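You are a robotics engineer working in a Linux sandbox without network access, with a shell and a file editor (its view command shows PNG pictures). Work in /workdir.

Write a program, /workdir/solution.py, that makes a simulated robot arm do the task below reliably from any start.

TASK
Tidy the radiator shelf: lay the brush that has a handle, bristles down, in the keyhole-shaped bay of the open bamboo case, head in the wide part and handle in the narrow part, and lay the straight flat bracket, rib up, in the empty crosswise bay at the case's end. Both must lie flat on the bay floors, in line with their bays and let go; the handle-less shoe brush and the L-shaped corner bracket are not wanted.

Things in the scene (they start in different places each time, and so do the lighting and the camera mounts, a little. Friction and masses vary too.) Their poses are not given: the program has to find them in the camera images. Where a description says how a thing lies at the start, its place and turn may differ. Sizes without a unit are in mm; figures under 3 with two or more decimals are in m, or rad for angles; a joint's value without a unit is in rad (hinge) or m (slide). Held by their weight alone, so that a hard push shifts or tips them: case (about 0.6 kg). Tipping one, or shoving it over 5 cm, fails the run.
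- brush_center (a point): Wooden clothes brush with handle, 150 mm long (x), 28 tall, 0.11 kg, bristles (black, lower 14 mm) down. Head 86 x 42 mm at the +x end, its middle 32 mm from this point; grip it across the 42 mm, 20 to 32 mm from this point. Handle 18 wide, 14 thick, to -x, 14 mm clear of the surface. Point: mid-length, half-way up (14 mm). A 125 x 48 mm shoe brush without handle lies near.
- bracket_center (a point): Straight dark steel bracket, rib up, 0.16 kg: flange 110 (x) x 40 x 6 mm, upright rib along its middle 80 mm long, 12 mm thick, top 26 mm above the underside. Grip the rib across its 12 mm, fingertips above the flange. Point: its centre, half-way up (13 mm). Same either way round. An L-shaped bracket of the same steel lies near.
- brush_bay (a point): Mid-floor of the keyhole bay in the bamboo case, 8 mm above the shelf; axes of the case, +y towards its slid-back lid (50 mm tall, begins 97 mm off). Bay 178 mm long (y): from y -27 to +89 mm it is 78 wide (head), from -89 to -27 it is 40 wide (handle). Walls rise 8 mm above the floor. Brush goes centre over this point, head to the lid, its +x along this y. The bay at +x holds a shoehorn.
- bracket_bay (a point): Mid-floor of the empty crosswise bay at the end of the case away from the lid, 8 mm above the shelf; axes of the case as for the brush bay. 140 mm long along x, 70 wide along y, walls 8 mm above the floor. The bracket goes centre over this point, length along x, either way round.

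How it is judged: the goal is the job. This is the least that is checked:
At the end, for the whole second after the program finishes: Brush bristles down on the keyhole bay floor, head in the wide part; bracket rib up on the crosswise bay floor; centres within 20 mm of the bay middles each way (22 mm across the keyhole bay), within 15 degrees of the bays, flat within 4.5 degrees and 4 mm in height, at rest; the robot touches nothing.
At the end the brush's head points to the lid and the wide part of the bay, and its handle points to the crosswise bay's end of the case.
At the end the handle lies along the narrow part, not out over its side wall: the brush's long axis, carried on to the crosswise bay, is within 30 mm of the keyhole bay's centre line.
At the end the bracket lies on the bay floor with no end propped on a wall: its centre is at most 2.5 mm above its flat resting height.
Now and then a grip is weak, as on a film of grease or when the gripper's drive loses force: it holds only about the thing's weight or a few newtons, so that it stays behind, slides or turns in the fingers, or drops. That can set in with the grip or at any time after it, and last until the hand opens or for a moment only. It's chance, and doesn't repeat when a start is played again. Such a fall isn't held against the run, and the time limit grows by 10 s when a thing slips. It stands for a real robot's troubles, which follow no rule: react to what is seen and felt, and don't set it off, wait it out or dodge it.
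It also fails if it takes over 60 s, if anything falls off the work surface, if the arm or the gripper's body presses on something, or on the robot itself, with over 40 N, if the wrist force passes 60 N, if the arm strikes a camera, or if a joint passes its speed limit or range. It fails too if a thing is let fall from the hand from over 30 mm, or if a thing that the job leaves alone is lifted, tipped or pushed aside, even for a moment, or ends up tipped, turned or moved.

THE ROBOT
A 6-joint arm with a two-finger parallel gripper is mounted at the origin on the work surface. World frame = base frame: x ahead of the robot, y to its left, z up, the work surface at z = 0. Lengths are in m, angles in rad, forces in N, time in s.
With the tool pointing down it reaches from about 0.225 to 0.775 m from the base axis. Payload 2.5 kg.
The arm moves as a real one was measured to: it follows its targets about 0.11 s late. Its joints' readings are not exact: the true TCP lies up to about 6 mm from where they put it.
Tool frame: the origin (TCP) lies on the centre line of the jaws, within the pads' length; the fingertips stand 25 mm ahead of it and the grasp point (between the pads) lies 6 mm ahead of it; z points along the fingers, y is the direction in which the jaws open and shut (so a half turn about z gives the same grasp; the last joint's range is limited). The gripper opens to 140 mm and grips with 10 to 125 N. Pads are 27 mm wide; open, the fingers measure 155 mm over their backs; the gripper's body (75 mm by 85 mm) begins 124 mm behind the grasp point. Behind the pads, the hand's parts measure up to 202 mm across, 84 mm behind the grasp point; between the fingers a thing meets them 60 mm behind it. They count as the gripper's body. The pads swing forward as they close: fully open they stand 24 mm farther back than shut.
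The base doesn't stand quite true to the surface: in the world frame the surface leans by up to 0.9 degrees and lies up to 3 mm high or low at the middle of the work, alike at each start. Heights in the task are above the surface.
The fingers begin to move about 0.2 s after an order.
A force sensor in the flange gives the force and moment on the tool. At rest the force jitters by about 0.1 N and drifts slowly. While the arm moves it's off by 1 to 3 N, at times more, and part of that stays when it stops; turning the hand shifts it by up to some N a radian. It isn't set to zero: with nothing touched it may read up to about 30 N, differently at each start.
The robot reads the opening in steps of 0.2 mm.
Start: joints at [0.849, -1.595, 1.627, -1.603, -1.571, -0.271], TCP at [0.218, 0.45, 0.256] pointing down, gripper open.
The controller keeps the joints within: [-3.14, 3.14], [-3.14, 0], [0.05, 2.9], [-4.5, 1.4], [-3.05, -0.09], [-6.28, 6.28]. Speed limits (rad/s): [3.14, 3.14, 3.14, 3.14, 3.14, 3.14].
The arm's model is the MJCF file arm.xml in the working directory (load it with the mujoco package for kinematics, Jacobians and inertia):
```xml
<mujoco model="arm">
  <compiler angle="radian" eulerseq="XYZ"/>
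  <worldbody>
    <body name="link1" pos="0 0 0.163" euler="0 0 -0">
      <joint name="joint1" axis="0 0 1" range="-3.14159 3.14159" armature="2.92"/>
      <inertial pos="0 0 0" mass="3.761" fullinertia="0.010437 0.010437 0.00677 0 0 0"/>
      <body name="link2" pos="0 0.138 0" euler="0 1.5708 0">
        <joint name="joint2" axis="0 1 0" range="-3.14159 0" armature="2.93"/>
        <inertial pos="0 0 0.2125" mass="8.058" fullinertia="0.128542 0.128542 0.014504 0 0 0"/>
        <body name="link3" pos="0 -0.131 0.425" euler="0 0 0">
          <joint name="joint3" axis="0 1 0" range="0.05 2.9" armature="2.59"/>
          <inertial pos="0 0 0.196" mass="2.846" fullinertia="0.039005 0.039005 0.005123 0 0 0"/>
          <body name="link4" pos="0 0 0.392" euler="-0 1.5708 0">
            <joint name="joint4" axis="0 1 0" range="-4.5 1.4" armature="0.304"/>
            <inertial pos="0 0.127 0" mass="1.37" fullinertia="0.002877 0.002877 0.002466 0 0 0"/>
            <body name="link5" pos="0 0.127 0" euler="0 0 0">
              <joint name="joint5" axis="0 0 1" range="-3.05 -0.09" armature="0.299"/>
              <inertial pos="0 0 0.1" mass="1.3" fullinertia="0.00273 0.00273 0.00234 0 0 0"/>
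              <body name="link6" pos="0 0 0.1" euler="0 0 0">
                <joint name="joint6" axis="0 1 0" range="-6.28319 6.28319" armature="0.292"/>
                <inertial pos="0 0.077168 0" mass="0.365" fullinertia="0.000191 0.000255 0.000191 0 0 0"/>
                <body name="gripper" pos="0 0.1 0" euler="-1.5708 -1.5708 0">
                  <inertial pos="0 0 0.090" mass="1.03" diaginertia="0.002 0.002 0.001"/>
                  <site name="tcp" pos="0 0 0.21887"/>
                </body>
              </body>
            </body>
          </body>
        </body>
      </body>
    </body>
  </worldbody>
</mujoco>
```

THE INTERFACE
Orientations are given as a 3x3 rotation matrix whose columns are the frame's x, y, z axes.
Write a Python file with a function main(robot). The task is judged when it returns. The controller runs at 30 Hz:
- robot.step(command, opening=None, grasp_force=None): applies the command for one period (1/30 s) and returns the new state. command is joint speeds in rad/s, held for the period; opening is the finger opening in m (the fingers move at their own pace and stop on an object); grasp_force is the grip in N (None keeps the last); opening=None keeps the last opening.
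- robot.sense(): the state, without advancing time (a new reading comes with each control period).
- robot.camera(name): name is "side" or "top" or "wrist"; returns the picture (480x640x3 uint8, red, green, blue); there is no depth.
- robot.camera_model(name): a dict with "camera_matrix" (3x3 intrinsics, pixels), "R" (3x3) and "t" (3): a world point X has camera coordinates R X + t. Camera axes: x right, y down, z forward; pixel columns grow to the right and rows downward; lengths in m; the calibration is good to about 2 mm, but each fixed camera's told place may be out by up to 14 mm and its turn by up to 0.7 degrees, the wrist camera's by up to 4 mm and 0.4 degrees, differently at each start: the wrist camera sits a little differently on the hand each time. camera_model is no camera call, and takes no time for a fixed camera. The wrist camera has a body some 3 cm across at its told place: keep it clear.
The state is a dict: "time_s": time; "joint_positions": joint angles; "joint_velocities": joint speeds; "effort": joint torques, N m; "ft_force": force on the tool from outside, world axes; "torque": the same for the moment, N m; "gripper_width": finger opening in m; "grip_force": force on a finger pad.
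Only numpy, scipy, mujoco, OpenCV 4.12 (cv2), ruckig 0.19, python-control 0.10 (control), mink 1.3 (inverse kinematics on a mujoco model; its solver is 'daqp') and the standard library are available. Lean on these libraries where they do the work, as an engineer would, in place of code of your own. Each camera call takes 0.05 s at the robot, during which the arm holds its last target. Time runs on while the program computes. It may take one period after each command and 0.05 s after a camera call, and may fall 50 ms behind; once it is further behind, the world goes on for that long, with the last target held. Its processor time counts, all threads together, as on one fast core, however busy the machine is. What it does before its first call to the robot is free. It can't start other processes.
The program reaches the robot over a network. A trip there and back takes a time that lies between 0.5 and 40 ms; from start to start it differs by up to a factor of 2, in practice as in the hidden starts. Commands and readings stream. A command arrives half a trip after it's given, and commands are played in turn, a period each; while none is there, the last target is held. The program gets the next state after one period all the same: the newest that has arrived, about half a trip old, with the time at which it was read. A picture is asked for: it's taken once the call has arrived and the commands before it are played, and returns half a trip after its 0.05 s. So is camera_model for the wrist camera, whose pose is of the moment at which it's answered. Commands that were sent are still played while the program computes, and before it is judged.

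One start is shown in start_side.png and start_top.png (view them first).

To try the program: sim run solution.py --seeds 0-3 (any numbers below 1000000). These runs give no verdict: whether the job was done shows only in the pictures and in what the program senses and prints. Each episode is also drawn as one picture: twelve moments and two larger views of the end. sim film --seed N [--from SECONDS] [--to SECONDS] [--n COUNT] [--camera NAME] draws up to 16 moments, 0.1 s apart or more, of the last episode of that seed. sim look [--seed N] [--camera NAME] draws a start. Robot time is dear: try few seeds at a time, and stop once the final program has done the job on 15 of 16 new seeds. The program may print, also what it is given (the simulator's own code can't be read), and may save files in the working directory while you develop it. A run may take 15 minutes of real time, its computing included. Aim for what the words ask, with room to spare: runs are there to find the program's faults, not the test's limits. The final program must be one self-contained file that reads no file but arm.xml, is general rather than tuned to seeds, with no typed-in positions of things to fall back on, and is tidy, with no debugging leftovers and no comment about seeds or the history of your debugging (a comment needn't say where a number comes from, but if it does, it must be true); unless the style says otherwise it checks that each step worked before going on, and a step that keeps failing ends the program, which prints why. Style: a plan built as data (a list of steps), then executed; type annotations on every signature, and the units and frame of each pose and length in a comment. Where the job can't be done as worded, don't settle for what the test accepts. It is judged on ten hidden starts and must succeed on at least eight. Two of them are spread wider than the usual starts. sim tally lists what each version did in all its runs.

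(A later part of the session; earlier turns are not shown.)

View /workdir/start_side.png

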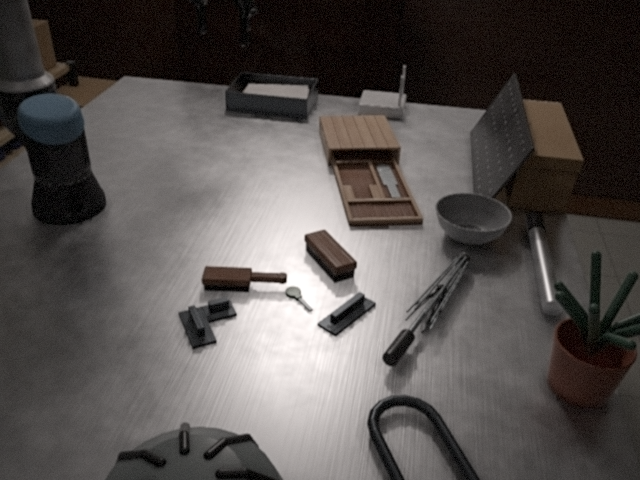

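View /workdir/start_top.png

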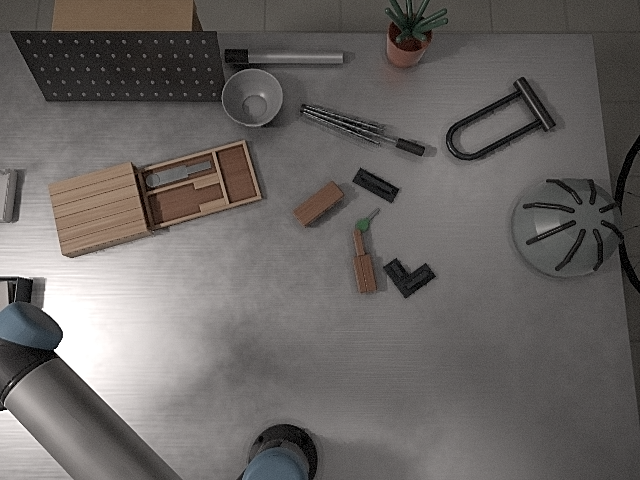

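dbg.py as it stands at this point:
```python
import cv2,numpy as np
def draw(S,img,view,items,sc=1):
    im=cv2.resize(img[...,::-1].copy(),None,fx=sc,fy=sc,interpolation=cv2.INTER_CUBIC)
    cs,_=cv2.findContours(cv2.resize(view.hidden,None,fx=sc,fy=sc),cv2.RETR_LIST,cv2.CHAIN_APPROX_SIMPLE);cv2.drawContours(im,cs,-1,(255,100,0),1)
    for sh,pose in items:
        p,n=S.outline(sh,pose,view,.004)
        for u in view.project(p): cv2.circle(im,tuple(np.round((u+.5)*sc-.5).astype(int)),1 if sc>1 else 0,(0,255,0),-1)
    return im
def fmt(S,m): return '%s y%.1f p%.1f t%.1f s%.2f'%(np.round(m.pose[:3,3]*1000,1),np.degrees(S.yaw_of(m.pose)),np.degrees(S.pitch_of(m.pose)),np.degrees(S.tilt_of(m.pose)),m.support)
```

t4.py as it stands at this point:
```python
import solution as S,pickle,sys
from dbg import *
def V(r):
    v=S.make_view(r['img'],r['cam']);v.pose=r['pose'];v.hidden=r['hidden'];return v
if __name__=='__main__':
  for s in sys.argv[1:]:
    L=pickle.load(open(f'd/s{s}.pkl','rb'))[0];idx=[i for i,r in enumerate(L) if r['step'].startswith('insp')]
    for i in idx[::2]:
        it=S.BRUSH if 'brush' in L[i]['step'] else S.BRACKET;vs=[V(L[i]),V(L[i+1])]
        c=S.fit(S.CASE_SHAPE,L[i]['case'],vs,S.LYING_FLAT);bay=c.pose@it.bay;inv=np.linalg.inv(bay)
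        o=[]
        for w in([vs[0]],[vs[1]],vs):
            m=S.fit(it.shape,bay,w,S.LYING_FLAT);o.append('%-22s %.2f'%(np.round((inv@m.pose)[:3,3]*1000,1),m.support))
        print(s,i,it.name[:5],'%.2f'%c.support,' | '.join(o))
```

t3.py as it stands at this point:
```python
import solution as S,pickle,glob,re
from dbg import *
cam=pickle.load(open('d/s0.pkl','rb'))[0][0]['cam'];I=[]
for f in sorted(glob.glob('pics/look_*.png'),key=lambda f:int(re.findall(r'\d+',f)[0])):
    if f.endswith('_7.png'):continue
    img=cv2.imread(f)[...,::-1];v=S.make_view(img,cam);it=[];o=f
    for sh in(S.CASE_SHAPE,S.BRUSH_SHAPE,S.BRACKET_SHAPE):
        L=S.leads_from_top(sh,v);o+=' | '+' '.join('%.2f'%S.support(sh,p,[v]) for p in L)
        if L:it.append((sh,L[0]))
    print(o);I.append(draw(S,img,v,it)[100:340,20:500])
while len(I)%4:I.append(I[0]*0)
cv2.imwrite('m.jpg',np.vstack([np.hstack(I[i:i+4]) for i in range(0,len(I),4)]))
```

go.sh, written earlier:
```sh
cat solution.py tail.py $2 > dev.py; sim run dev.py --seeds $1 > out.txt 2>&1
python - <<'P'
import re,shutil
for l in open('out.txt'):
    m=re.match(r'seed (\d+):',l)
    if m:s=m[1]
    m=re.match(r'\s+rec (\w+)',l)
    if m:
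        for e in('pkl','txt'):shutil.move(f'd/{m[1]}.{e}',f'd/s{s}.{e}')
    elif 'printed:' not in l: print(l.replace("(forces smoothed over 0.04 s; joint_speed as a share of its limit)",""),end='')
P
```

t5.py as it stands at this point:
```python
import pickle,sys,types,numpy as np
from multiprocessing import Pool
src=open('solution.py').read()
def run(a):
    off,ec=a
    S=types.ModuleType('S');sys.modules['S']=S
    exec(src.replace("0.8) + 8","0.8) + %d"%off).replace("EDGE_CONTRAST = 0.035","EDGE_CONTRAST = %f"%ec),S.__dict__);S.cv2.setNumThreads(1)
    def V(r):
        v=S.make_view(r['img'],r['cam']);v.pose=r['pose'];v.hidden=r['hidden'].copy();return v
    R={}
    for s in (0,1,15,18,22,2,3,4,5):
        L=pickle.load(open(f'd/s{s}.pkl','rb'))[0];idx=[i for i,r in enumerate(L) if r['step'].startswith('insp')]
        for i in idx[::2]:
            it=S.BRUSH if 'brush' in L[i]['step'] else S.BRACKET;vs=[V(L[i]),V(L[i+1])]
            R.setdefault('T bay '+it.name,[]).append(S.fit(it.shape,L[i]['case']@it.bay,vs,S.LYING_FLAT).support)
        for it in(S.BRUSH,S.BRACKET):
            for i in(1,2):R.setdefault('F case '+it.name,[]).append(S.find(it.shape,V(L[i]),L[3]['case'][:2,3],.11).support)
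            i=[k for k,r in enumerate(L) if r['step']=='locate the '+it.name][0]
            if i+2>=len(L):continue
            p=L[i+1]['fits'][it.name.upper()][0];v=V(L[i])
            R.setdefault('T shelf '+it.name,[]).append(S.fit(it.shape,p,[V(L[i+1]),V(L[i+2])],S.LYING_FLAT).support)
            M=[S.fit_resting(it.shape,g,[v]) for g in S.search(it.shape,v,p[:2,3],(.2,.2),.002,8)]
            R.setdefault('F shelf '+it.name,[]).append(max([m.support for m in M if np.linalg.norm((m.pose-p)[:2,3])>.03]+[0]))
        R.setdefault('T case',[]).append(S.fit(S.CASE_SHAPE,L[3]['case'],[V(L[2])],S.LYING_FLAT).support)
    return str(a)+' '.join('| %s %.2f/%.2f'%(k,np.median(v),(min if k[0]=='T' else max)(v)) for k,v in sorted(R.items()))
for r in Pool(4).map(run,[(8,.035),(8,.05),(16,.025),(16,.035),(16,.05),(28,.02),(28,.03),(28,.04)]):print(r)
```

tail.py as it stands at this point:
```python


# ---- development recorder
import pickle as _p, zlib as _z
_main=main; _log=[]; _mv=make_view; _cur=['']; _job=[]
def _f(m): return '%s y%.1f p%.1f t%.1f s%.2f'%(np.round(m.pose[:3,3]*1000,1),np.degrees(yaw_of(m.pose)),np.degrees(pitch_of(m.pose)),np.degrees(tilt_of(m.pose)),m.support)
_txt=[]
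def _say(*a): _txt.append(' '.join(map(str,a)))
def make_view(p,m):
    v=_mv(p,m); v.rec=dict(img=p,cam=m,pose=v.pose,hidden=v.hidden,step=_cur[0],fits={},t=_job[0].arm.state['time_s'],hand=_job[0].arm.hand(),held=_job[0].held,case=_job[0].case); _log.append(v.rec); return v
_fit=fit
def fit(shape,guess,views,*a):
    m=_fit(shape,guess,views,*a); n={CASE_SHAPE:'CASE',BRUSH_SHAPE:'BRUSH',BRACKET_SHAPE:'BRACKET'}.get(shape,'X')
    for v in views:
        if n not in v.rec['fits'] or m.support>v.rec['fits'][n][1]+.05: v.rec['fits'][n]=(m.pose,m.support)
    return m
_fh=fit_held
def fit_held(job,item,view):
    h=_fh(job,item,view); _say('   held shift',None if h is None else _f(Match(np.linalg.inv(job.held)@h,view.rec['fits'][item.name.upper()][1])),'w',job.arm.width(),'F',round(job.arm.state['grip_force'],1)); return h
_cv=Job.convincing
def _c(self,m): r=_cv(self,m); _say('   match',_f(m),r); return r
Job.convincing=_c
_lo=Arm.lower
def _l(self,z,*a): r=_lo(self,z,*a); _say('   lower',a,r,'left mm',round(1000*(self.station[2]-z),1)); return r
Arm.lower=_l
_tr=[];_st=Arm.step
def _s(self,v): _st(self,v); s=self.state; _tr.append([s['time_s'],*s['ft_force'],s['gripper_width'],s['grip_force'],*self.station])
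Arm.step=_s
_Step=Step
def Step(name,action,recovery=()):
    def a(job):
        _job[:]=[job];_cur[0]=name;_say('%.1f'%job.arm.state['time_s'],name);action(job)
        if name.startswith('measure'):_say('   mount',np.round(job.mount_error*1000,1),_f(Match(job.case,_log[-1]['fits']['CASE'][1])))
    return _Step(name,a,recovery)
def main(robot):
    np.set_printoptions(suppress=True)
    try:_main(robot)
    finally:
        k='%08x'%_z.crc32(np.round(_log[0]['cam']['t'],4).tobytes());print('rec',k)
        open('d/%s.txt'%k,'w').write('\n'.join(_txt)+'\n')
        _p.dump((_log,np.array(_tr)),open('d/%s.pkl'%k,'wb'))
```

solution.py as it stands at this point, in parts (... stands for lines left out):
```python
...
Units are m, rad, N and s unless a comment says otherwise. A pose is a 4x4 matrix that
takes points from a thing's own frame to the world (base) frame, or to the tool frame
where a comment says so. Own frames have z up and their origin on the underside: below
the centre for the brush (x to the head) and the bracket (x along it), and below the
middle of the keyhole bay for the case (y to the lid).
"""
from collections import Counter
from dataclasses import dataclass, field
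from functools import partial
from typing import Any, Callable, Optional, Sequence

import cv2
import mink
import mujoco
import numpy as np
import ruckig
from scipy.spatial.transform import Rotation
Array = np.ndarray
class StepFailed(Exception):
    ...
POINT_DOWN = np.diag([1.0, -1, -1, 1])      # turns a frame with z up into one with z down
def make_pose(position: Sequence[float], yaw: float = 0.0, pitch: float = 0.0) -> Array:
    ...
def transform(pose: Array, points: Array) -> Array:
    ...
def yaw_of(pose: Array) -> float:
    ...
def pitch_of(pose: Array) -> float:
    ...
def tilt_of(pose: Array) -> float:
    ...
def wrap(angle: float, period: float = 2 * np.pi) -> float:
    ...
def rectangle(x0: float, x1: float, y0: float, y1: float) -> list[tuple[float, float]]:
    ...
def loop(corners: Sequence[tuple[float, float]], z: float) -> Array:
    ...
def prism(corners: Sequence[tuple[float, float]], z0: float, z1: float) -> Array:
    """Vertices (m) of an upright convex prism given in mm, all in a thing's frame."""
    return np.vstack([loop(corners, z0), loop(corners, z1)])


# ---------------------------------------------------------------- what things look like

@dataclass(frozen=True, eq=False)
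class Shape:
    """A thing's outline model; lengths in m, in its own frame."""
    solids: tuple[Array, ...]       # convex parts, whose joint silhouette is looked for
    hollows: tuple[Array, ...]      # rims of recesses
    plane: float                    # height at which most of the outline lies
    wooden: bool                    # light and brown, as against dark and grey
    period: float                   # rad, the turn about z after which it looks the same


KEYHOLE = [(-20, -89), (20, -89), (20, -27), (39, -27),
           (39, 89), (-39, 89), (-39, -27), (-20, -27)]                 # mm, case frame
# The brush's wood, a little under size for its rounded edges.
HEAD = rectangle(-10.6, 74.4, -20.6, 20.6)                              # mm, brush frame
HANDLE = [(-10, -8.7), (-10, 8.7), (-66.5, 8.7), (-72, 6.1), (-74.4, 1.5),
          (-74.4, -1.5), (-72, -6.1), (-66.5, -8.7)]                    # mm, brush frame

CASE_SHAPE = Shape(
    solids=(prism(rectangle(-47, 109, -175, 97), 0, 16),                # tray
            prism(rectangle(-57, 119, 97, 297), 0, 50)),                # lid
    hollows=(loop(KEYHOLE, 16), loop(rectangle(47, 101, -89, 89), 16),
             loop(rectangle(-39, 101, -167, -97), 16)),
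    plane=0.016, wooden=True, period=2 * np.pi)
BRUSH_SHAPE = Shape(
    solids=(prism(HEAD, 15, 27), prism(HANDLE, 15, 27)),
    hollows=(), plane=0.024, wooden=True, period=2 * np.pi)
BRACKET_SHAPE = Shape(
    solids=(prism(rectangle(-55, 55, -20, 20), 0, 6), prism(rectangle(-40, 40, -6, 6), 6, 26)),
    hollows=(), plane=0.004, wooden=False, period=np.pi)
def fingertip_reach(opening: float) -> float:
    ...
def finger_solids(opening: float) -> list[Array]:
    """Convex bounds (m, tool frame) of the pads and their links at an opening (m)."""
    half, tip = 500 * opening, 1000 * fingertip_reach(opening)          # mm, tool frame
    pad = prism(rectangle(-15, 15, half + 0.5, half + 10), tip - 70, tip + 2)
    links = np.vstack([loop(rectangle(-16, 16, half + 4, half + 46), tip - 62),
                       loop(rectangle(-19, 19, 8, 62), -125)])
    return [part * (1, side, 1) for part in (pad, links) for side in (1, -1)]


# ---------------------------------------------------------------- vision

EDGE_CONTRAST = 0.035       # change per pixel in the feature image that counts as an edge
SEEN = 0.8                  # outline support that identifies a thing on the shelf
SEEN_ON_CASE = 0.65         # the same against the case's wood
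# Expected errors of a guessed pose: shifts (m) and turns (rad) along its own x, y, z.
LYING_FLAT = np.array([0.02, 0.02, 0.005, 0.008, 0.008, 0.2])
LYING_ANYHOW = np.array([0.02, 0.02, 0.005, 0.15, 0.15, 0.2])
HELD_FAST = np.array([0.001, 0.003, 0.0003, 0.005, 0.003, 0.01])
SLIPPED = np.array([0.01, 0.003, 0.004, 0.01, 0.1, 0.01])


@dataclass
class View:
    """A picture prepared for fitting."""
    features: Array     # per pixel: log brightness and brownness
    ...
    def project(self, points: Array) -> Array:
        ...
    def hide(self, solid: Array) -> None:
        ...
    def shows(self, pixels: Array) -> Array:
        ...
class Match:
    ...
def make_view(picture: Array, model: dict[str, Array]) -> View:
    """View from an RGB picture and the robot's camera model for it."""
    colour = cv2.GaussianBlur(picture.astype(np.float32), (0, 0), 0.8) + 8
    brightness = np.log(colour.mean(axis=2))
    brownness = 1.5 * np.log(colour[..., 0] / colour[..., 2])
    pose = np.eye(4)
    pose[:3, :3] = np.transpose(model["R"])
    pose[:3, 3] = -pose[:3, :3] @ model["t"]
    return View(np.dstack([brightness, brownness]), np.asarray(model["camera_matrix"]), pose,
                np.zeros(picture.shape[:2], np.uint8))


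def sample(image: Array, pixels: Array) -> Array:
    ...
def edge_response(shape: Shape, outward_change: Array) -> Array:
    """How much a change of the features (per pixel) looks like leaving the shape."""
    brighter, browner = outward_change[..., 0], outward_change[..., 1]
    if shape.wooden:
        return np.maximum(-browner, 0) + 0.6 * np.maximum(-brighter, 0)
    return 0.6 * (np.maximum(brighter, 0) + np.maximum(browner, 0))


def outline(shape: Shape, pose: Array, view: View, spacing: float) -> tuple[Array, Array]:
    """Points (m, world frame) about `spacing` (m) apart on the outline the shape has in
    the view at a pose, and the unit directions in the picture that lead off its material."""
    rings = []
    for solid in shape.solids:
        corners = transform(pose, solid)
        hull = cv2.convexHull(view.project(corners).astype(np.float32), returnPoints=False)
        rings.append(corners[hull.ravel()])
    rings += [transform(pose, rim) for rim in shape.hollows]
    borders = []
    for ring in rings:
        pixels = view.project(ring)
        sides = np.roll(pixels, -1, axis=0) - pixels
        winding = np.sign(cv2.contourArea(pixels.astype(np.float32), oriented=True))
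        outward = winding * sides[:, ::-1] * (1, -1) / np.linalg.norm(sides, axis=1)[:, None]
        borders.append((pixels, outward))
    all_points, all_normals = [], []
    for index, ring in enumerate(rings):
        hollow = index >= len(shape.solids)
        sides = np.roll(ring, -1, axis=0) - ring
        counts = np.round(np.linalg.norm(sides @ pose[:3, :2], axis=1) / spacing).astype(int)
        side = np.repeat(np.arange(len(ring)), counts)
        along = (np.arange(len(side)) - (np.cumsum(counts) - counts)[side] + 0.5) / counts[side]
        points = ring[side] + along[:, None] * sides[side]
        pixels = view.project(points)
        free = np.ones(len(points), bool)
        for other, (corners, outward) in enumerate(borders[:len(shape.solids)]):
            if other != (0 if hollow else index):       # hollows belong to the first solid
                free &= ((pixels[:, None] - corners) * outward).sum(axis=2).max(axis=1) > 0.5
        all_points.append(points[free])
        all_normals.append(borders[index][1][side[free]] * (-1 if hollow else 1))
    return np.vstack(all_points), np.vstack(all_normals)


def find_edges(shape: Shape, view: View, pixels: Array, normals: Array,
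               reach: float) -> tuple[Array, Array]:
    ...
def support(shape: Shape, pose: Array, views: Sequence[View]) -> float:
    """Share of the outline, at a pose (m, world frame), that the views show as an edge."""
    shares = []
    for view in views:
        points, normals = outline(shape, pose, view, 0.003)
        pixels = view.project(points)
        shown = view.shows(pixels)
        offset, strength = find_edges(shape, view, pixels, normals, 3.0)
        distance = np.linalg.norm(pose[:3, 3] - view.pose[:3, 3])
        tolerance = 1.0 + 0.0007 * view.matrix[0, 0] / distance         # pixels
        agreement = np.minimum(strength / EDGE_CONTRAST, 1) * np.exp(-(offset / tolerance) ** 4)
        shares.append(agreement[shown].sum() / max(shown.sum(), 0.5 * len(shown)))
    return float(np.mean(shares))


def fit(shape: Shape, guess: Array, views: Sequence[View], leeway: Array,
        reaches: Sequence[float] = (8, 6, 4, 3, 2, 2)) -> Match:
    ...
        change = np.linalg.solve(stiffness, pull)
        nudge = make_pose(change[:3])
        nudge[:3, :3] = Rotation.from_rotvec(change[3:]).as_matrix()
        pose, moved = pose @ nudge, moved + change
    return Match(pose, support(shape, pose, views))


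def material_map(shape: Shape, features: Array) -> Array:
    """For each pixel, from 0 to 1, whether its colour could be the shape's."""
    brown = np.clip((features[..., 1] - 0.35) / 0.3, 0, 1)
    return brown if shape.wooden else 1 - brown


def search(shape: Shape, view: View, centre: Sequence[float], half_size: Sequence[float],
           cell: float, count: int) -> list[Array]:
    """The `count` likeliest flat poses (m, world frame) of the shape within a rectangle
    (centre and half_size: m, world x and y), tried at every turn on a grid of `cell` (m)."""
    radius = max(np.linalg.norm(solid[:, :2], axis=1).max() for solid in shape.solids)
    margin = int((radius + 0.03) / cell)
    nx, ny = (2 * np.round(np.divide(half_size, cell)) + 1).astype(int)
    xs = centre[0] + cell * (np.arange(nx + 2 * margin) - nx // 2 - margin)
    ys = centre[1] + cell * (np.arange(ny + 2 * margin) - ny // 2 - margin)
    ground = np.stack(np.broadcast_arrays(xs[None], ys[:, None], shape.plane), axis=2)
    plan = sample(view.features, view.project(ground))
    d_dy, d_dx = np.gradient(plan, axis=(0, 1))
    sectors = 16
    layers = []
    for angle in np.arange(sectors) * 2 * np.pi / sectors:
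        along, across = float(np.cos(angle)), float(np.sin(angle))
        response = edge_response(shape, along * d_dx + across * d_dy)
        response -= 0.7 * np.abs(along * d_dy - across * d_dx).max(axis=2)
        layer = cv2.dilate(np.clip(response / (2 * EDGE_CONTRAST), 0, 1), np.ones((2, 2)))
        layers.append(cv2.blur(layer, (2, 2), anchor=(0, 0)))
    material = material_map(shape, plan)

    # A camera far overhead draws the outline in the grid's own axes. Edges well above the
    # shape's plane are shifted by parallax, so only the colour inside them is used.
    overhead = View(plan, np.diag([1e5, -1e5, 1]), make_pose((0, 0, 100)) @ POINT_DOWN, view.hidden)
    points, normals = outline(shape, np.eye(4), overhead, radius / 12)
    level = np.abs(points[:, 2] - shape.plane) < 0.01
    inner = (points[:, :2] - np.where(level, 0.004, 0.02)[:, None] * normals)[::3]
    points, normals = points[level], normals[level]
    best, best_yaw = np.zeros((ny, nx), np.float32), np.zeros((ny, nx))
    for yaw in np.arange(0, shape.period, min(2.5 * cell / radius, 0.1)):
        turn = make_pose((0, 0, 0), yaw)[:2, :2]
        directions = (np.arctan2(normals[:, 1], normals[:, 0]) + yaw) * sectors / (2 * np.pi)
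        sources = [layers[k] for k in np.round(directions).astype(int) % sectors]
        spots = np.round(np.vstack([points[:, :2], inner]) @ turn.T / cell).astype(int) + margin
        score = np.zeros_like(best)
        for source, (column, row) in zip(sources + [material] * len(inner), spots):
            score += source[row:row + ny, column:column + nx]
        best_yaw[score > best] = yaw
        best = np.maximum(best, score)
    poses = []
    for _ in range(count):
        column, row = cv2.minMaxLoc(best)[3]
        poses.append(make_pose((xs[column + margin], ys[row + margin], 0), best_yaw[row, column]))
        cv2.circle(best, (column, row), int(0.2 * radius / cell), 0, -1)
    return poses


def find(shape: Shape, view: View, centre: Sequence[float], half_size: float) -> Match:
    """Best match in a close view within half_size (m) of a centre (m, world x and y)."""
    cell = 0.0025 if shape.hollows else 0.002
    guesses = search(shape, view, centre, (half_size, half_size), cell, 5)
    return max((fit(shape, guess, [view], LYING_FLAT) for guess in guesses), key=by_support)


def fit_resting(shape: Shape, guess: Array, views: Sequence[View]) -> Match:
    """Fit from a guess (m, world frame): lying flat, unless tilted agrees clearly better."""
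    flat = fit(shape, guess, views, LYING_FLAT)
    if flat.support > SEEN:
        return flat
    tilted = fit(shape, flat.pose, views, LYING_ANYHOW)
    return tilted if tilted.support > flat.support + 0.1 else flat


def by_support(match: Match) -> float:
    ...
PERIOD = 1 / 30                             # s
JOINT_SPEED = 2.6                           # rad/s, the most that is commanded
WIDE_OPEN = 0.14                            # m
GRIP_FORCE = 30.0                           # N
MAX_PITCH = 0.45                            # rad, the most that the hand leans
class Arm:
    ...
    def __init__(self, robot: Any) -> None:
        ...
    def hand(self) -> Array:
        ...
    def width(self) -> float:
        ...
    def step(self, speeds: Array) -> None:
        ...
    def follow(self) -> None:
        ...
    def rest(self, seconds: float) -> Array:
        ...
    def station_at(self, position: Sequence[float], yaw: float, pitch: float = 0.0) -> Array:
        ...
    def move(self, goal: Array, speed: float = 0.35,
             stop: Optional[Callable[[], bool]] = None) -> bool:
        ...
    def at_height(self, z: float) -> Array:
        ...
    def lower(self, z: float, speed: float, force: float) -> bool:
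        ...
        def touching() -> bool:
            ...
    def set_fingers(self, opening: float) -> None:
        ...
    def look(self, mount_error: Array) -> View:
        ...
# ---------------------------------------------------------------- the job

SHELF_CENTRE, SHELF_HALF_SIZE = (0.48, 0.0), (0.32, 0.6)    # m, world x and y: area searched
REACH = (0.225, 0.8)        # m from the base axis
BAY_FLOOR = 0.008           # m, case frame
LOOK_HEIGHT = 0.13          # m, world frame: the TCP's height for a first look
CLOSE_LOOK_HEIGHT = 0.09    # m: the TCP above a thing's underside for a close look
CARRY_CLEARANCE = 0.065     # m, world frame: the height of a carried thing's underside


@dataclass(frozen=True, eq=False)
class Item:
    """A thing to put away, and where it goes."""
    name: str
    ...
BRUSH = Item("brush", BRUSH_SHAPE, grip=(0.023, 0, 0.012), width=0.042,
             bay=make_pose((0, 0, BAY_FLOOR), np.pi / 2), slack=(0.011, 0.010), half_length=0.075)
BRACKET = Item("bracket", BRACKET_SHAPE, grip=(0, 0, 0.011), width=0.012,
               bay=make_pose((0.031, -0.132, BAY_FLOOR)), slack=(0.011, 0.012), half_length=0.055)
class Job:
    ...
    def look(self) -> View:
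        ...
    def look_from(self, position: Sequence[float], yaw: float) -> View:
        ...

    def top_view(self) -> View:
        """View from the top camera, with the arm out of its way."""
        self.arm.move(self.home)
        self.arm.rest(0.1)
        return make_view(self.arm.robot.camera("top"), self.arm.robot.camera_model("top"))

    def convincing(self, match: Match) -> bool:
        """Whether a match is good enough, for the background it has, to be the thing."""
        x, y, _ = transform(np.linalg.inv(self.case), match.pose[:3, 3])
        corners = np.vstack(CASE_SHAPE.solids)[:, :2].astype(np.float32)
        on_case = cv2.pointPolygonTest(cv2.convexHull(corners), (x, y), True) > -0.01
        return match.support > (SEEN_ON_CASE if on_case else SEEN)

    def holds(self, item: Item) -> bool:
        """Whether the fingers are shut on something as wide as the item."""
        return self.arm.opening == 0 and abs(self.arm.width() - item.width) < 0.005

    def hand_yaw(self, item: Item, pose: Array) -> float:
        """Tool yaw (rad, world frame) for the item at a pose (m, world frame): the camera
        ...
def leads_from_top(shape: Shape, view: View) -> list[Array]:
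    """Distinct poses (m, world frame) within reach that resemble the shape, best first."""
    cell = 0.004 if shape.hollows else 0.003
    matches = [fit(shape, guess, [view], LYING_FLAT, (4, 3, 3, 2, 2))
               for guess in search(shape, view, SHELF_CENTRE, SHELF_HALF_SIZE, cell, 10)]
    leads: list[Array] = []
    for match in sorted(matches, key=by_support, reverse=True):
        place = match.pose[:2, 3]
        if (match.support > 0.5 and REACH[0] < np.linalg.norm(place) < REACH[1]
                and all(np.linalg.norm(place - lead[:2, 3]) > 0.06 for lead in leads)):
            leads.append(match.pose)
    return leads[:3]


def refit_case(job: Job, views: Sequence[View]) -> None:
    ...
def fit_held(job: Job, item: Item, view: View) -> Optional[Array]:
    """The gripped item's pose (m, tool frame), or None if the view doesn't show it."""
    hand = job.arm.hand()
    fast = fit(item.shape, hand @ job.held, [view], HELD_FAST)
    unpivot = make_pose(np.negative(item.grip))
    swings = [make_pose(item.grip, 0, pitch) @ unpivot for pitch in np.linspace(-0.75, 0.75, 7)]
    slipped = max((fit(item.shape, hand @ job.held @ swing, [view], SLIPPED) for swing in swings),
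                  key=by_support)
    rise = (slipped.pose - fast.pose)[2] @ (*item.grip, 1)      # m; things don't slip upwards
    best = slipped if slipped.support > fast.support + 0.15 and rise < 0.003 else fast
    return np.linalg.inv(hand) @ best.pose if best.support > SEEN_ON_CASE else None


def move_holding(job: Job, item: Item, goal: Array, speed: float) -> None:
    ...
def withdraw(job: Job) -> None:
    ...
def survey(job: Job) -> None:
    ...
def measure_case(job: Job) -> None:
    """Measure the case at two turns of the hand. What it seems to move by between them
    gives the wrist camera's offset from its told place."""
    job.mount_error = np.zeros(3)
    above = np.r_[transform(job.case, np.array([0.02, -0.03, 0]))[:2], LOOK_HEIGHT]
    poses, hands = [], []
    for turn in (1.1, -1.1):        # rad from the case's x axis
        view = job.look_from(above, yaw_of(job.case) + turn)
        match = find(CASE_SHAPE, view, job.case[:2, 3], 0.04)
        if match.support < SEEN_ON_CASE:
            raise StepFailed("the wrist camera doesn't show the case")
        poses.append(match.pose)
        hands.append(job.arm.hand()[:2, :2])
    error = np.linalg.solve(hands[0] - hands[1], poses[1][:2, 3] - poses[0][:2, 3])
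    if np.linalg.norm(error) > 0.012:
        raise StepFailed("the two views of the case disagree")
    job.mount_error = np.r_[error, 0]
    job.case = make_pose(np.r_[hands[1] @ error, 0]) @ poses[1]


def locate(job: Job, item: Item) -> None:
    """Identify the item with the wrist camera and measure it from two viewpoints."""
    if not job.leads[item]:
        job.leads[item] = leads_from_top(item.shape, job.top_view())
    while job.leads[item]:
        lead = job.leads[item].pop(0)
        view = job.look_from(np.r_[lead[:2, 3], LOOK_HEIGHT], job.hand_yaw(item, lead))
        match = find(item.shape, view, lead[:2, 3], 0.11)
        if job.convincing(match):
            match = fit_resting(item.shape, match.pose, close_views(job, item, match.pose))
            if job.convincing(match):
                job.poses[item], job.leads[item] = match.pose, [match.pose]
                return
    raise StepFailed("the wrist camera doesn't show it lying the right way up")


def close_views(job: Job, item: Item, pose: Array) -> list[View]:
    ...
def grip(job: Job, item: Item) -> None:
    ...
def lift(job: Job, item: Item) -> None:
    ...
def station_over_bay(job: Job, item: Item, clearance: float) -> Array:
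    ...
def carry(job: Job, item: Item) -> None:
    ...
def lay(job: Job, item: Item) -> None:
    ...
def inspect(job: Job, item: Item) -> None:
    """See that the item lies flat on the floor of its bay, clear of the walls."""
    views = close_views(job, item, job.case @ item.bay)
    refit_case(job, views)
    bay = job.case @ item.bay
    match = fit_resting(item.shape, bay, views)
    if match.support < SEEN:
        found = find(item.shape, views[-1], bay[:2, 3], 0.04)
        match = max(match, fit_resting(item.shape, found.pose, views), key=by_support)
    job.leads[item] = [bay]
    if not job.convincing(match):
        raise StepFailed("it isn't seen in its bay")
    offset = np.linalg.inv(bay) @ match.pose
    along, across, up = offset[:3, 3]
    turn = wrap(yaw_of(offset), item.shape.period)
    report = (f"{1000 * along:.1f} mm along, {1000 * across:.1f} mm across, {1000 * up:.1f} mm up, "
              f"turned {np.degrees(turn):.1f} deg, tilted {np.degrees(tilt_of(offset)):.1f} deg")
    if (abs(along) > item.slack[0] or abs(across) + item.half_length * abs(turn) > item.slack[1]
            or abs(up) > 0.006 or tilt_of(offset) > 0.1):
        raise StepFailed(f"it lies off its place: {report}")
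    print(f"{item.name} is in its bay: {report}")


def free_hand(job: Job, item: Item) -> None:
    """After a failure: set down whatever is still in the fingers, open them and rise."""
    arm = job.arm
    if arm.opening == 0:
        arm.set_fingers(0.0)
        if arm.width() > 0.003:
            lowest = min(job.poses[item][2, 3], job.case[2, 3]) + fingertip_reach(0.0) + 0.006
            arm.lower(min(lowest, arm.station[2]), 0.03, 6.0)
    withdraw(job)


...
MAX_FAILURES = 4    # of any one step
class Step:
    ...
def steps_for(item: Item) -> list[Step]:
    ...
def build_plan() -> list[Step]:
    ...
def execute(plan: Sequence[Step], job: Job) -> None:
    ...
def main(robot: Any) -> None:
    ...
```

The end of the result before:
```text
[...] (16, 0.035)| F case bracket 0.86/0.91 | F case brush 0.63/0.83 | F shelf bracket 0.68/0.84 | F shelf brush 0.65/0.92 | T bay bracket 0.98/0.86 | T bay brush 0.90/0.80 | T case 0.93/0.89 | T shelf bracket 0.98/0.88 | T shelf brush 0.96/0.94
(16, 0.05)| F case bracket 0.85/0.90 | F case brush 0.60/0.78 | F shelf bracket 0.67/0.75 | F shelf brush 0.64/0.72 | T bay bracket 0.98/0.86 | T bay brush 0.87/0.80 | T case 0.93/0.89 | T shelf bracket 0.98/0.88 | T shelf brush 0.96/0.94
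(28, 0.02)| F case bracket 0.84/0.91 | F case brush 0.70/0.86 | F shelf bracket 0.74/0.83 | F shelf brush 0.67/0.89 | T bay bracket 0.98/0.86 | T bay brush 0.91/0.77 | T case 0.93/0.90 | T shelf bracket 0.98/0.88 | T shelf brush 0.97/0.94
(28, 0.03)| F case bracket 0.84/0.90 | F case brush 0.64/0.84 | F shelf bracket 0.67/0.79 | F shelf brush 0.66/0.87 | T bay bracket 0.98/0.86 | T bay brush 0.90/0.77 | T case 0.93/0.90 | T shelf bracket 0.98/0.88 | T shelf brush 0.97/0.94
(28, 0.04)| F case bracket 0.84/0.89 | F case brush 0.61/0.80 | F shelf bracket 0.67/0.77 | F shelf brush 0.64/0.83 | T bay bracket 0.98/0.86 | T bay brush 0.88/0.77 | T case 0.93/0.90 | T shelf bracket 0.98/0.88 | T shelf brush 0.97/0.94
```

```bash
cd /workdir; python - <<'E'
s=open('solution.py').read()
def R(a,b):
    global s
    assert s.count(a)==1,a
    s=s.replace(a,b)
R("EDGE_CONTRAST = 0.035 ","EDGE_CONTRAST = 0.05  ")
R("response / (2 * EDGE_CONTRAST), 0, 1), np.ones","response / (1.4 * EDGE_CONTRAST), 0, 1), np.ones")
R("""    brownness = 1.5""","""    brightness -= np.median(brightness[:300:4, ::4])        # the rows that the hand leaves free
    brownness = 1.5""")
R("per pixel: log brightness and brownness","per pixel: log brightness over the typical one, and brownness")
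a=s.index("def material_map");b=s.index("def search(");s=s[:a]+s[b:]
R("def outline(",'''def material_map(shape: Shape, features: Array) -> Array:
    """For each pixel, from 0 to 1, whether its colour could be the shape's."""
    brightness, brownness = features[..., 0], features[..., 1]
    if shape.wooden:
        return np.clip((brownness - 0.25) / 0.2, 0, 1)
    return np.clip((0.7 - brownness) / 0.2, 0, 1) * np.clip(-brightness / 0.3, 0, 1)


def outline(''')
R("""        shares.append(""","""        inside = pixels - normals * 0.005 * view.matrix[0, 0] / distance
        agreement *= material_map(shape, sample(view.features, inside[None]))[0]
        shares.append(""")
R('''that the views show as an edge."""''','''that the views show as an edge
    with the shape's colour inside it."""
    if pose[2, 3] < -0.02:      # m: under the shelf
        return 0.0''')
open('solution.py','w').write(s)
E
cat > t5.py <<'E'
import pickle,sys,solution as S,glob,re
from dbg import *
from t4 import V
from multiprocessing import Pool
cv2.setNumThreads(1)
def run(s):
    R=[]
    L=pickle.load(open(f'd/s{s}.pkl','rb'))[0];idx=[i for i,r in enumerate(L) if r['step'].startswith('insp')]
    def add(k,it,i,m):
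        v=V(L[i]);im=draw(S,L[i]['img'],v,[(it.shape,m.pose)]);u=np.clip(v.project(m.pose[:3,3]).astype(int),(160,160),(480,320));im=im[u[1]-160:u[1]+160,u[0]-160:u[0]+160].copy()
        cv2.putText(im,'%s %s %d:%d %.2f z%d'%(k,it.name,s,i,m.support,m.pose[2,3]*1000),(3,15),0,.5,(0,255,255),1);R.append((k+' '+it.name,m.support,im))
    for i in idx[::2]:
        it=S.BRUSH if 'brush' in L[i]['step'] else S.BRACKET;vs=[V(L[i]),V(L[i+1])]
        add('T bay',it,i,S.fit(it.shape,L[i]['case']@it.bay,vs,S.LYING_FLAT))
    for it in(S.BRUSH,S.BRACKET):
        for i in(1,2):add('F case',it,i,S.find(it.shape,V(L[i]),L[3]['case'][:2,3],.11))
        i=[k for k,r in enumerate(L) if r['step']=='locate the '+it.name][0]
        if i+2>=len(L):continue
        p=L[i+1]['fits'][it.name.upper()][0];v=V(L[i])
        add('T shelf',it,i+1,S.fit(it.shape,p,[V(L[i+1]),V(L[i+2])],S.LYING_FLAT))
        M=[S.fit_resting(it.shape,g,[v]) for g in S.search(it.shape,v,p[:2,3],(.2,.2),.002,8)]
        M=[m for m in M if np.linalg.norm((m.pose-p)[:2,3])>.03]
        if M:add('F shelf',it,i,max(M,key=S.by_support))
    return R
R=sum(Pool(4).map(run,[int(re.findall(r'\d+',f)[0]) for f in glob.glob('d/s*.pkl')]),[]);I=[]
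for k in sorted({r[0] for r in R}):
    v=sorted([r for r in R if r[0]==k],key=lambda r:r[1],reverse=k[0]=='F');print(k,np.round([r[1] for r in v[:6]],2),round(v[len(v)//2][1],2));I+=[v[0][2],v[1][2]]
cv2.imwrite('m.jpg',np.vstack([np.hstack(I[i:i+4]) for i in range(0,16,4)]))
E
OMP_NUM_THREADS=1 python t5.py
```

View /workdir/m.jpg

```text
F case bracket [0.27 0.23 0.23 0.22 0.21 0.19] 0.17
F case brush [0.79 0.79 0.73 0.71 0.7  0.69] 0.62
F shelf bracket [0.83 0.78 0.71 0.69 0.5  0.42] 0.5
F shelf brush [0.75 0.7  0.69 0.62 0.6  0.58] 0.6
T bay bracket [0.82 0.86 0.97 0.97 0.98 0.99] 0.97
T bay brush [0.8  0.82 0.82 0.85 0.85 0.86] 0.88
T shelf bracket [0.82 0.93 0.96 0.98 0.98 0.99] 0.98
T shelf brush [0.93 0.95 0.95 0.95 0.95 0.96] 0.95
```

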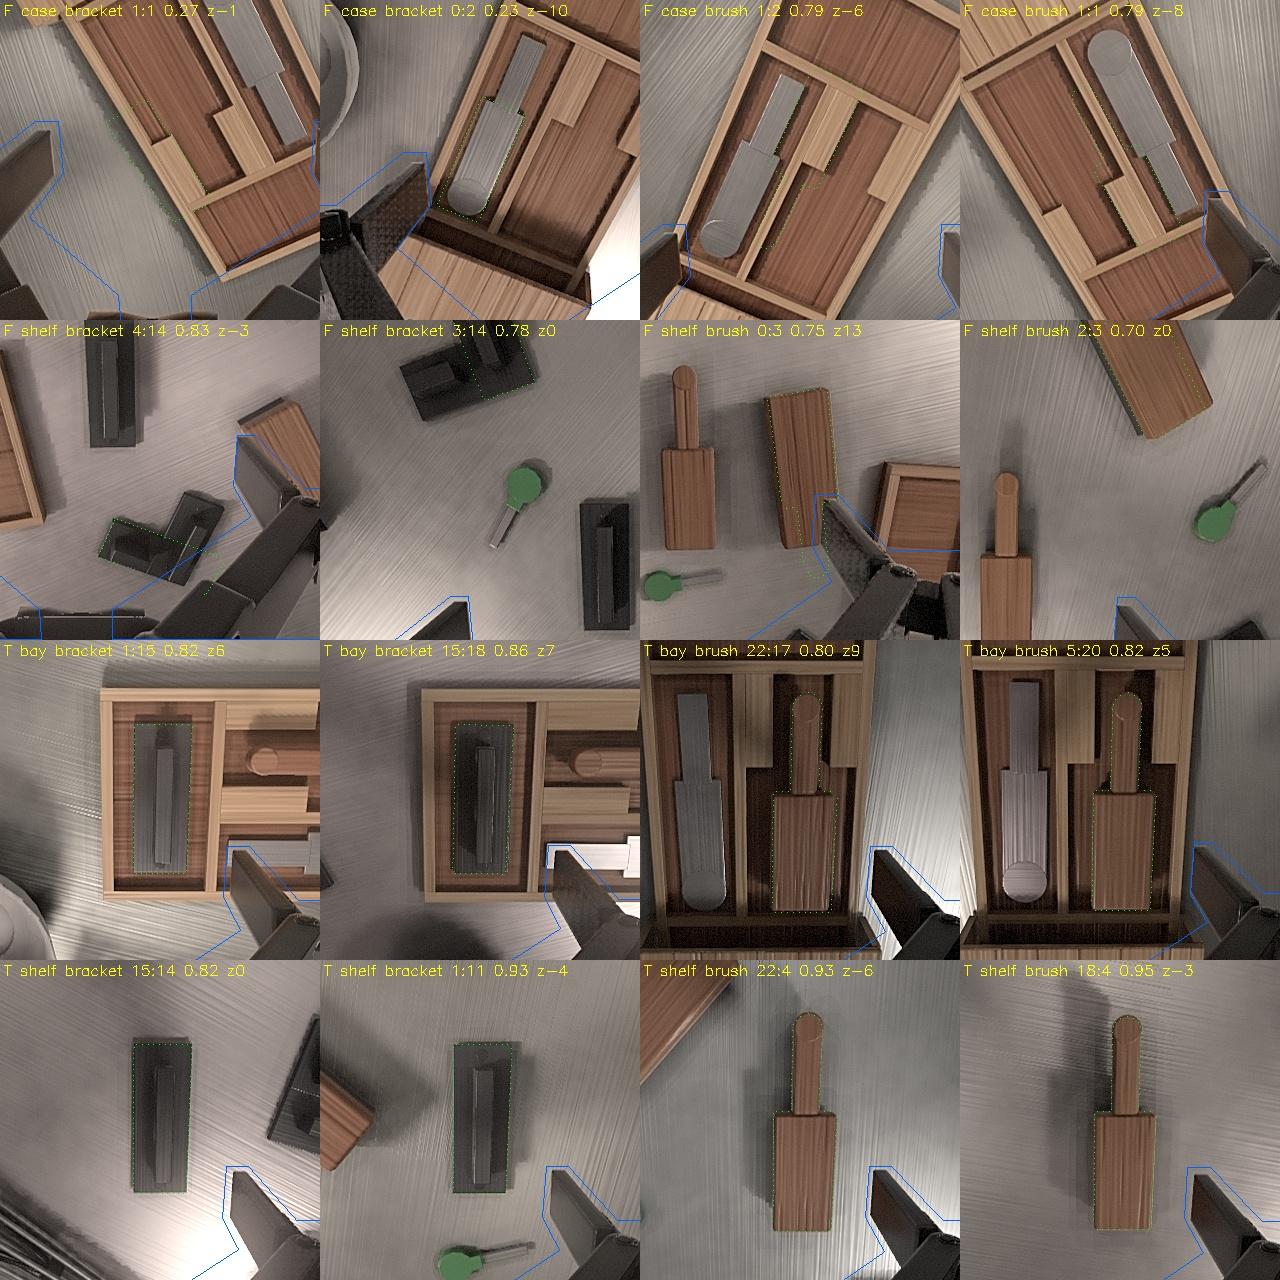

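```bash
cd /workdir; python - <<'E'
s=open('solution.py').read()
def R(a,b):
    global s
    assert s.count(a)==1,a
    s=s.replace(a,b)
def B(a,b,new):
    global s
    i=s.index(a);j=s.index(b,i);s=s[:i]+new+s[j:]
R("np.clip(-brightness / 0.3, 0, 1)","np.clip(0.9 - brightness / 2, 0.7, 1)")
R("after which it looks the same\n","after which it looks the same\n    in_sight: float = 0.9           # share of the outline that a view is expected to show\n")
R("plane=0.016, wooden=True, period=2 * np.pi)","plane=0.016, wooden=True, period=2 * np.pi, in_sight=0.4)")
R("0.5 * len(shown)","shape.in_sight * len(shown)")
R("import dataclass, field","import dataclass, field, replace")
B("SEEN = 0.8","# Expected","""SEEN = 0.75                 # outline support that identifies a thing on the shelf
SEEN_ON_CASE = 0.62         # the same against the case's wood
GLIMPSED = 0.5              # outline support that is worth a closer look
""")
R("match.support > 0.5 and","match.support > GLIMPSED and")
R("LYING_FLAT = ","ON_FLOOR = np.array([0.02, 0.02, 0.0002, 0.003, 0.003, 0.2])\nLYING_FLAT = ")
B("def find(","def fit_resting",'''def find(shape: Shape, view: View, centre: Sequence[float], half_size: float) -> list[Match]:
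    """Matches in a close view within half_size (m) of a centre (m, world x and y), best first."""
    cell = 0.0025 if shape.hollows else 0.002
    guesses = search(shape, view, centre, (half_size, half_size), cell, 6)
    matches = [fit(shape, guess, [view], LYING_FLAT) for guess in guesses]
    return sorted(matches, key=by_support, reverse=True)


''')
R("    if flat.support > SEEN:\n        return flat\n","")
R("job.case[:2, 3], 0.04)\n","job.case[:2, 3], 0.04)[0]\n")
B("    def convincing(","    def holds(",'''    def on_case(self, pose: Array) -> bool:
        """Whether a thing at a pose (m, world frame) has its centre over the case."""
        place = transform(np.linalg.inv(self.case), pose[:3, 3])[:2]
        return any(np.all((solid[:, :2].min(axis=0) < place) & (place < solid[:, :2].max(axis=0)))
                   for solid in CASE_SHAPE.solids)

    def possible(self, match: Match) -> bool:
        """Whether a match could be the thing; one sunk into the case is a part of the case."""
        sunk = self.on_case(match.pose) and match.pose[2, 3] < self.case[2, 3]
        return match.support > GLIMPSED and not sunk

    def convincing(self, match: Match) -> bool:
        """Whether a match is good enough, for the background it has, to be the thing."""
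        needed = SEEN_ON_CASE if self.on_case(match.pose) else SEEN
        return self.possible(match) and match.support > needed

''')
R("""    hand = job.arm.hand()
    fast = fit(item.shape,""","""    hand, shape = job.arm.hand(), replace(item.shape, in_sight=0.4)
    fast = fit(shape,""")
R("max((fit(item.shape, hand @","max((fit(shape, hand @")
R("""        match = find(item.shape, view, lead[:2, 3], 0.11)
        if job.convincing(match):
""","""        match = next(filter(job.possible, find(item.shape, view, lead[:2, 3], 0.11)), None)
        if match:
""")
B('''    """See that the item lies flat''',"def free_hand",'''    """See that the item's outline lies on its bay's floor, clear of the walls, which leaves
    nothing to prop it up."""
    views = close_views(job, item, job.case @ item.bay)
    refit_case(job, views)
    bay = job.case @ item.bay
    job.leads[item] = [bay]
    guesses = [bay] + [make_pose((*found.pose[:2, 3], bay[2, 3]), yaw_of(found.pose))
                       for found in find(item.shape, views[-1], bay[:2, 3], 0.025)[:2]
                       if job.possible(found)]
    match = max((fit(item.shape, guess, views, ON_FLOOR) for guess in guesses), key=by_support)
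    if not job.convincing(match):
        raise StepFailed("it isn't seen lying flat in its bay")
    offset = np.linalg.inv(bay) @ match.pose
    along, across = offset[:2, 3]
    turn = wrap(yaw_of(offset), item.shape.period)
    report = (f"{1000 * along:.1f} mm along, {1000 * across:.1f} mm across, "
              f"turned {np.degrees(turn):.1f} degrees")
    if abs(along) > item.slack[0] or abs(across) + item.half_length * abs(turn) > item.slack[1]:
        raise StepFailed(f"it lies off its place: {report}")
    print(f"The {item.name} is in its bay: {report}.")


''')
R("CARRY_CLEARANCE = 0.065","CARRY_CLEARANCE = 0.07 ")
open('solution.py','w').write(s)
t=open('tail.py').read()
t=t.replace("n={CASE_SHAPE:'CASE',BRUSH_SHAPE:'BRUSH',BRACKET_SHAPE:'BRACKET'}.get(shape,'X')","n='CASE' if shape.hollows else 'BRUSH' if shape.wooden else 'BRACKET'")
open('tail.py','w').write(t)
t=open('t5.py').read()
t=t.replace("S.find(it.shape,V(L[i]),L[3]['case'][:2,3],.11))","next(filter(S.Job(None,None,L[3]['case']).possible,S.find(it.shape,V(L[i]),L[3]['case'][:2,3],.11)),S.Match(L[3]['case'],0)))").replace("@it.bay,vs,S.LYING_FLAT","@it.bay,vs,S.ON_FLOOR")
open('t5.py','w').write(t)
E
OMP_NUM_THREADS=1 python t5.py; python t3.py | cut -c6-
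```

```bash
cd /workdir; sh go.sh 5-8 inj.py; for s in 5 6 7 8; do echo == $s; grep -E "match|locate|insp" d/s$s.txt; done
```

```text
F case bracket [0 0 0 0 0 0] 0
F case brush [0.7  0.65 0.64 0.62 0.6  0.59] 0.55
F shelf bracket [0.73 0.71 0.7  0.63 0.55 0.55] 0.55
F shelf brush [0.69 0.65 0.62 0.6  0.58 0.58] 0.58
T bay bracket [0.85 0.97 0.97 0.97 0.98 0.99] 0.97
T bay brush [0.84 0.84 0.84 0.85 0.85 0.86] 0.88
T shelf bracket [0.88 0.93 0.96 0.98 0.98 0.99] 0.98
T shelf brush [0.93 0.95 0.95 0.95 0.95 0.96] 0.95
look_1.png |  | 0.97 0.55 0.55 | 0.98
look_2.png | 0.51 | 0.97 0.73 0.71 | 0.95 0.68
look_3.png |  | 0.95 0.67 0.63 | 0.99 0.71
look_4.png | 0.55 0.53 | 0.90 0.68 0.65 | 0.96
look_5.png | 0.67 | 0.94 0.63 0.58 | 0.94 0.76 0.64
look_6.png | 0.89 0.57 | 0.92 0.78 0.57 | 0.98
look_8.png | 0.90 0.53 | 0.92 0.63 0.61 | 0.98 0.61
look_9.png | 0.86 0.56 | 0.95 0.65 0.61 | 0.98 0.61
look_10.png |  | 0.91 0.81 0.64 | 0.94 0.70
look_11.png | 0.88 | 0.97 0.70 0.70 | 0.98 0.63
look_12.png |  | 0.98 0.58 0.57 | 0.97
look_13.png | 0.82 | 0.97 0.69 0.62 | 0.99 0.71
look_14.png | 0.55 | 0.94 0.57 0.55 | 1.00 0.75
look_15.png | 0.70 | 0.97 0.63 0.58 | 0.99 0.81 0.70
look_16.png |  | 0.92 | 0.99
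look_17.png |  | 0.98 0.73 0.55 | 0.96 0.68 0.64
look_18.png | 0.71 | 0.89 0.56 0.55 | 1.00 0.68
look_19.png |  | 0.96 0.63 0.62 | 0.99 0.60
look_20.png | 0.73 | 0.97 0.61 0.60 | 0.98 0.77 0.77
look_21.png | 0.80 | 0.87 0.72 0.64 | 0.98 0.59
look_22.png | 0.94 0.51 0.51 | 0.99 0.73 0.71 | 1.00 0.64
look_23.png | 0.74 | 0.97 0.67 0.61 | 1.00 0.64
look_24.png | 0.81 | 0.92 0.68 0.62 | 0.97 0.53
look_25.png | 0.87 0.51 | 0.97 0.71 0.63 | 0.99 0.71 0.63
look_26.png |  | 0.93 0.59 0.54 | 0.98 0.67 0.63
look_27.png |  | 0.92 0.73 0.62 | 0.97 0.62 0.56
```

```text
seed 5: ran (59.29 s, 2.92 s of it while the program computed)
  peaks : {'wrist_N': 13.97, 'joint_speed': 0.57}
    inject brush 0.028
    17.2 s: 'lay the brush' failed: it slipped out of the fingers
    The brush is in its bay: 1.6 mm along, 0.1 mm across, turned 0.1 degrees.
    inject bracket 0.018
    41.6 s: 'lay the bracket' failed: it slipped out of the fingers
    The bracket is in its bay: 0.2 mm along, -0.5 mm across, turned -0.8 degrees.
    The brush is in its bay: 1.7 mm along, -0.2 mm across, turned -0.1 degrees.
    The brush and the bracket are put away.
seed 6: ran (58.35 s, 2.67 s of it while the program computed)
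  peaks : {'wrist_N': 10.86, 'joint_speed': 0.57}
    inject brush 0.031
    16.5 s: 'lay the brush' failed: it slipped out of the fingers
    The brush is in its bay: 1.0 mm along, -0.9 mm across, turned 0.6 degrees.
    inject bracket 0.109
    40.2 s: 'carry the bracket' failed: it slipped out of the fingers
    The bracket is in its bay: 1.0 mm along, -0.1 mm across, turned 0.1 degrees.
    The brush is in its bay: 0.9 mm along, -0.5 mm across, turned 0.6 degrees.
    The brush and the bracket are put away.
seed 7: ran (57.15 s, 2.81 s of it while the program computed)
  peaks : {'wrist_N': 16.57, 'joint_speed': 0.68}
    inject brush 0.182
    15.2 s: 'carry the brush' failed: it slipped out of the fingers
    The brush is in its bay: 3.9 mm along, -0.4 mm across, turned 0.2 degrees.
    inject bracket 0.026
    39.1 s: 'lay the bracket' failed: it slipped out of the fingers
    The bracket is in its bay: 1.0 mm along, -1.4 mm across, turned 0.2 degrees.
    The brush is in its bay: 4.3 mm along, -0.3 mm across, turned 0.3 degrees.
    The brush and the bracket are put away.
seed 8: ran (58.68 s, 2.6 s of it while the program computed)
  peaks : {'wrist_N': 11.92, 'joint_speed': 0.57}
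    inject brush 0.062
    16.9 s: 'carry the brush' failed: it slipped out of the fingers
    The brush is in its bay: 1.8 mm along, -4.7 mm across, turned 2.0 degrees.
    inject bracket 0.102
    40.0 s: 'carry the bracket' failed: it slipped out of the fingers
    The bracket is in its bay: -0.1 mm along, 0.0 mm across, turned 0.0 degrees.
    The brush is in its bay: 2.1 mm along, -4.9 mm across, turned 1.9 degrees.
    The brush and the bracket are put away.
seed 5 drawn, picture: /workdir/pics/film_19_5.png
seed 6 drawn, picture: /workdir/pics/film_19_6.png
seed 7 drawn, picture: /workdir/pics/film_19_7.png
seed 8 drawn, picture: /workdir/pics/film_19_8.png
4 run
== 5
5.1 locate the brush
   match [ 611.1 -295.8   -6. ] y11.0 p-0.0 t0.1 s0.95 True
18.1 locate the brush
   match [490.  321.    5.9] y88.5 p-0.2 t0.2 s0.91 True
29.1 inspect the brush
   match [477.1 315.5   3.9] y83.1 p0.1 t0.2 s0.87 True
30.9 locate the bracket
   match [ 405.4 -187.4   -6.5] y57.7 p0.1 t0.1 s1.00 True
42.4 locate the bracket
   match [492.7 189.6   6.9] y168.6 p0.2 t0.2 s0.85 True
53.3 inspect the bracket
   match [489.8 177.9   3.9] y172.2 p0.0 t0.0 s0.94 True
55.1 inspect the brush
   match [477.3 316.1   4. ] y82.9 p-0.0 t0.3 s0.87 True
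== 6
5.5 locate the brush
   match [ 499.6 -200.7   -3.2] y31.2 p-0.4 t0.5 s0.91 True
17.3 locate the brush
   match [587.9 273.9   8.3] y67.4 p-0.4 t0.5 s0.84 True
28.7 inspect the brush
   match [606.7 257.9   7.9] y86.8 p0.1 t0.9 s0.88 True
30.4 locate the bracket
   match [ 436.1 -135.9   -1.9] y36.3 p-0.1 t0.1 s0.99 True
41.0 locate the bracket
   match [591.5  58.1   2.8] y173.7 p-0.5 t0.5 s0.82 True
52.3 inspect the bracket
   match [626.3 122.1   8.6] y-3.6 p-0.8 t0.8 s1.00 True
54.1 inspect the brush
   match [606.3 258.    8. ] y86.8 p-0.0 t0.0 s0.91 True
== 7
5.3 locate the brush
   match [ 509.7 -205.6   -4.4] y117.2 p0.1 t0.2 s0.93 True
16.1 locate the brush
   match [539.4   0.9   8.9] y77.5 p-0.5 t0.5 s0.83 True
27.6 inspect the brush
   match [549.3 159.    6.3] y81.5 p-0.3 t0.7 s0.88 True
29.4 locate the bracket
   match [ 586.5 -192.4   -3.6] y110.5 p0.1 t0.1 s1.00 True
40.0 locate the bracket
   match [568.6  26.5   8.2] y163.6 p-0.4 t0.4 s0.90 True
51.1 inspect the bracket
   match [557.6  19.    6.9] y-8.6 p-0.8 t0.8 s0.98 True
52.9 inspect the brush
   match [549.5 159.9   6.3] y81.5 p-0.3 t0.7 s0.91 True
== 8
5.1 locate the brush
   match [ 615.4 -352.8   -4.4] y85.6 p-0.0 t0.0 s0.95 True
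17.8 locate the brush
   match [500.2 247.4  10. ] y90.3 p-3.3 t15.1 s0.90 True
28.6 inspect the brush
   match [506.5 275.7   6.6] y102.3 p-0.0 t0.6 s0.87 True
30.3 locate the bracket
   match [ 457.5 -117.3   -3.9] y42.3 p-0.1 t0.1 s0.99 True
40.9 locate the bracket
   match [537.4  70.2  -3.3] y1.3 p-0.2 t0.2 s0.98 True
52.7 inspect the bracket
   match [554.3 147.    6.4] y10.3 p-0.8 t0.8 s0.98 True
54.5 inspect the brush
   match [506.7 276.    6.6] y102.2 p-0.1 t0.7 s0.85 True
```

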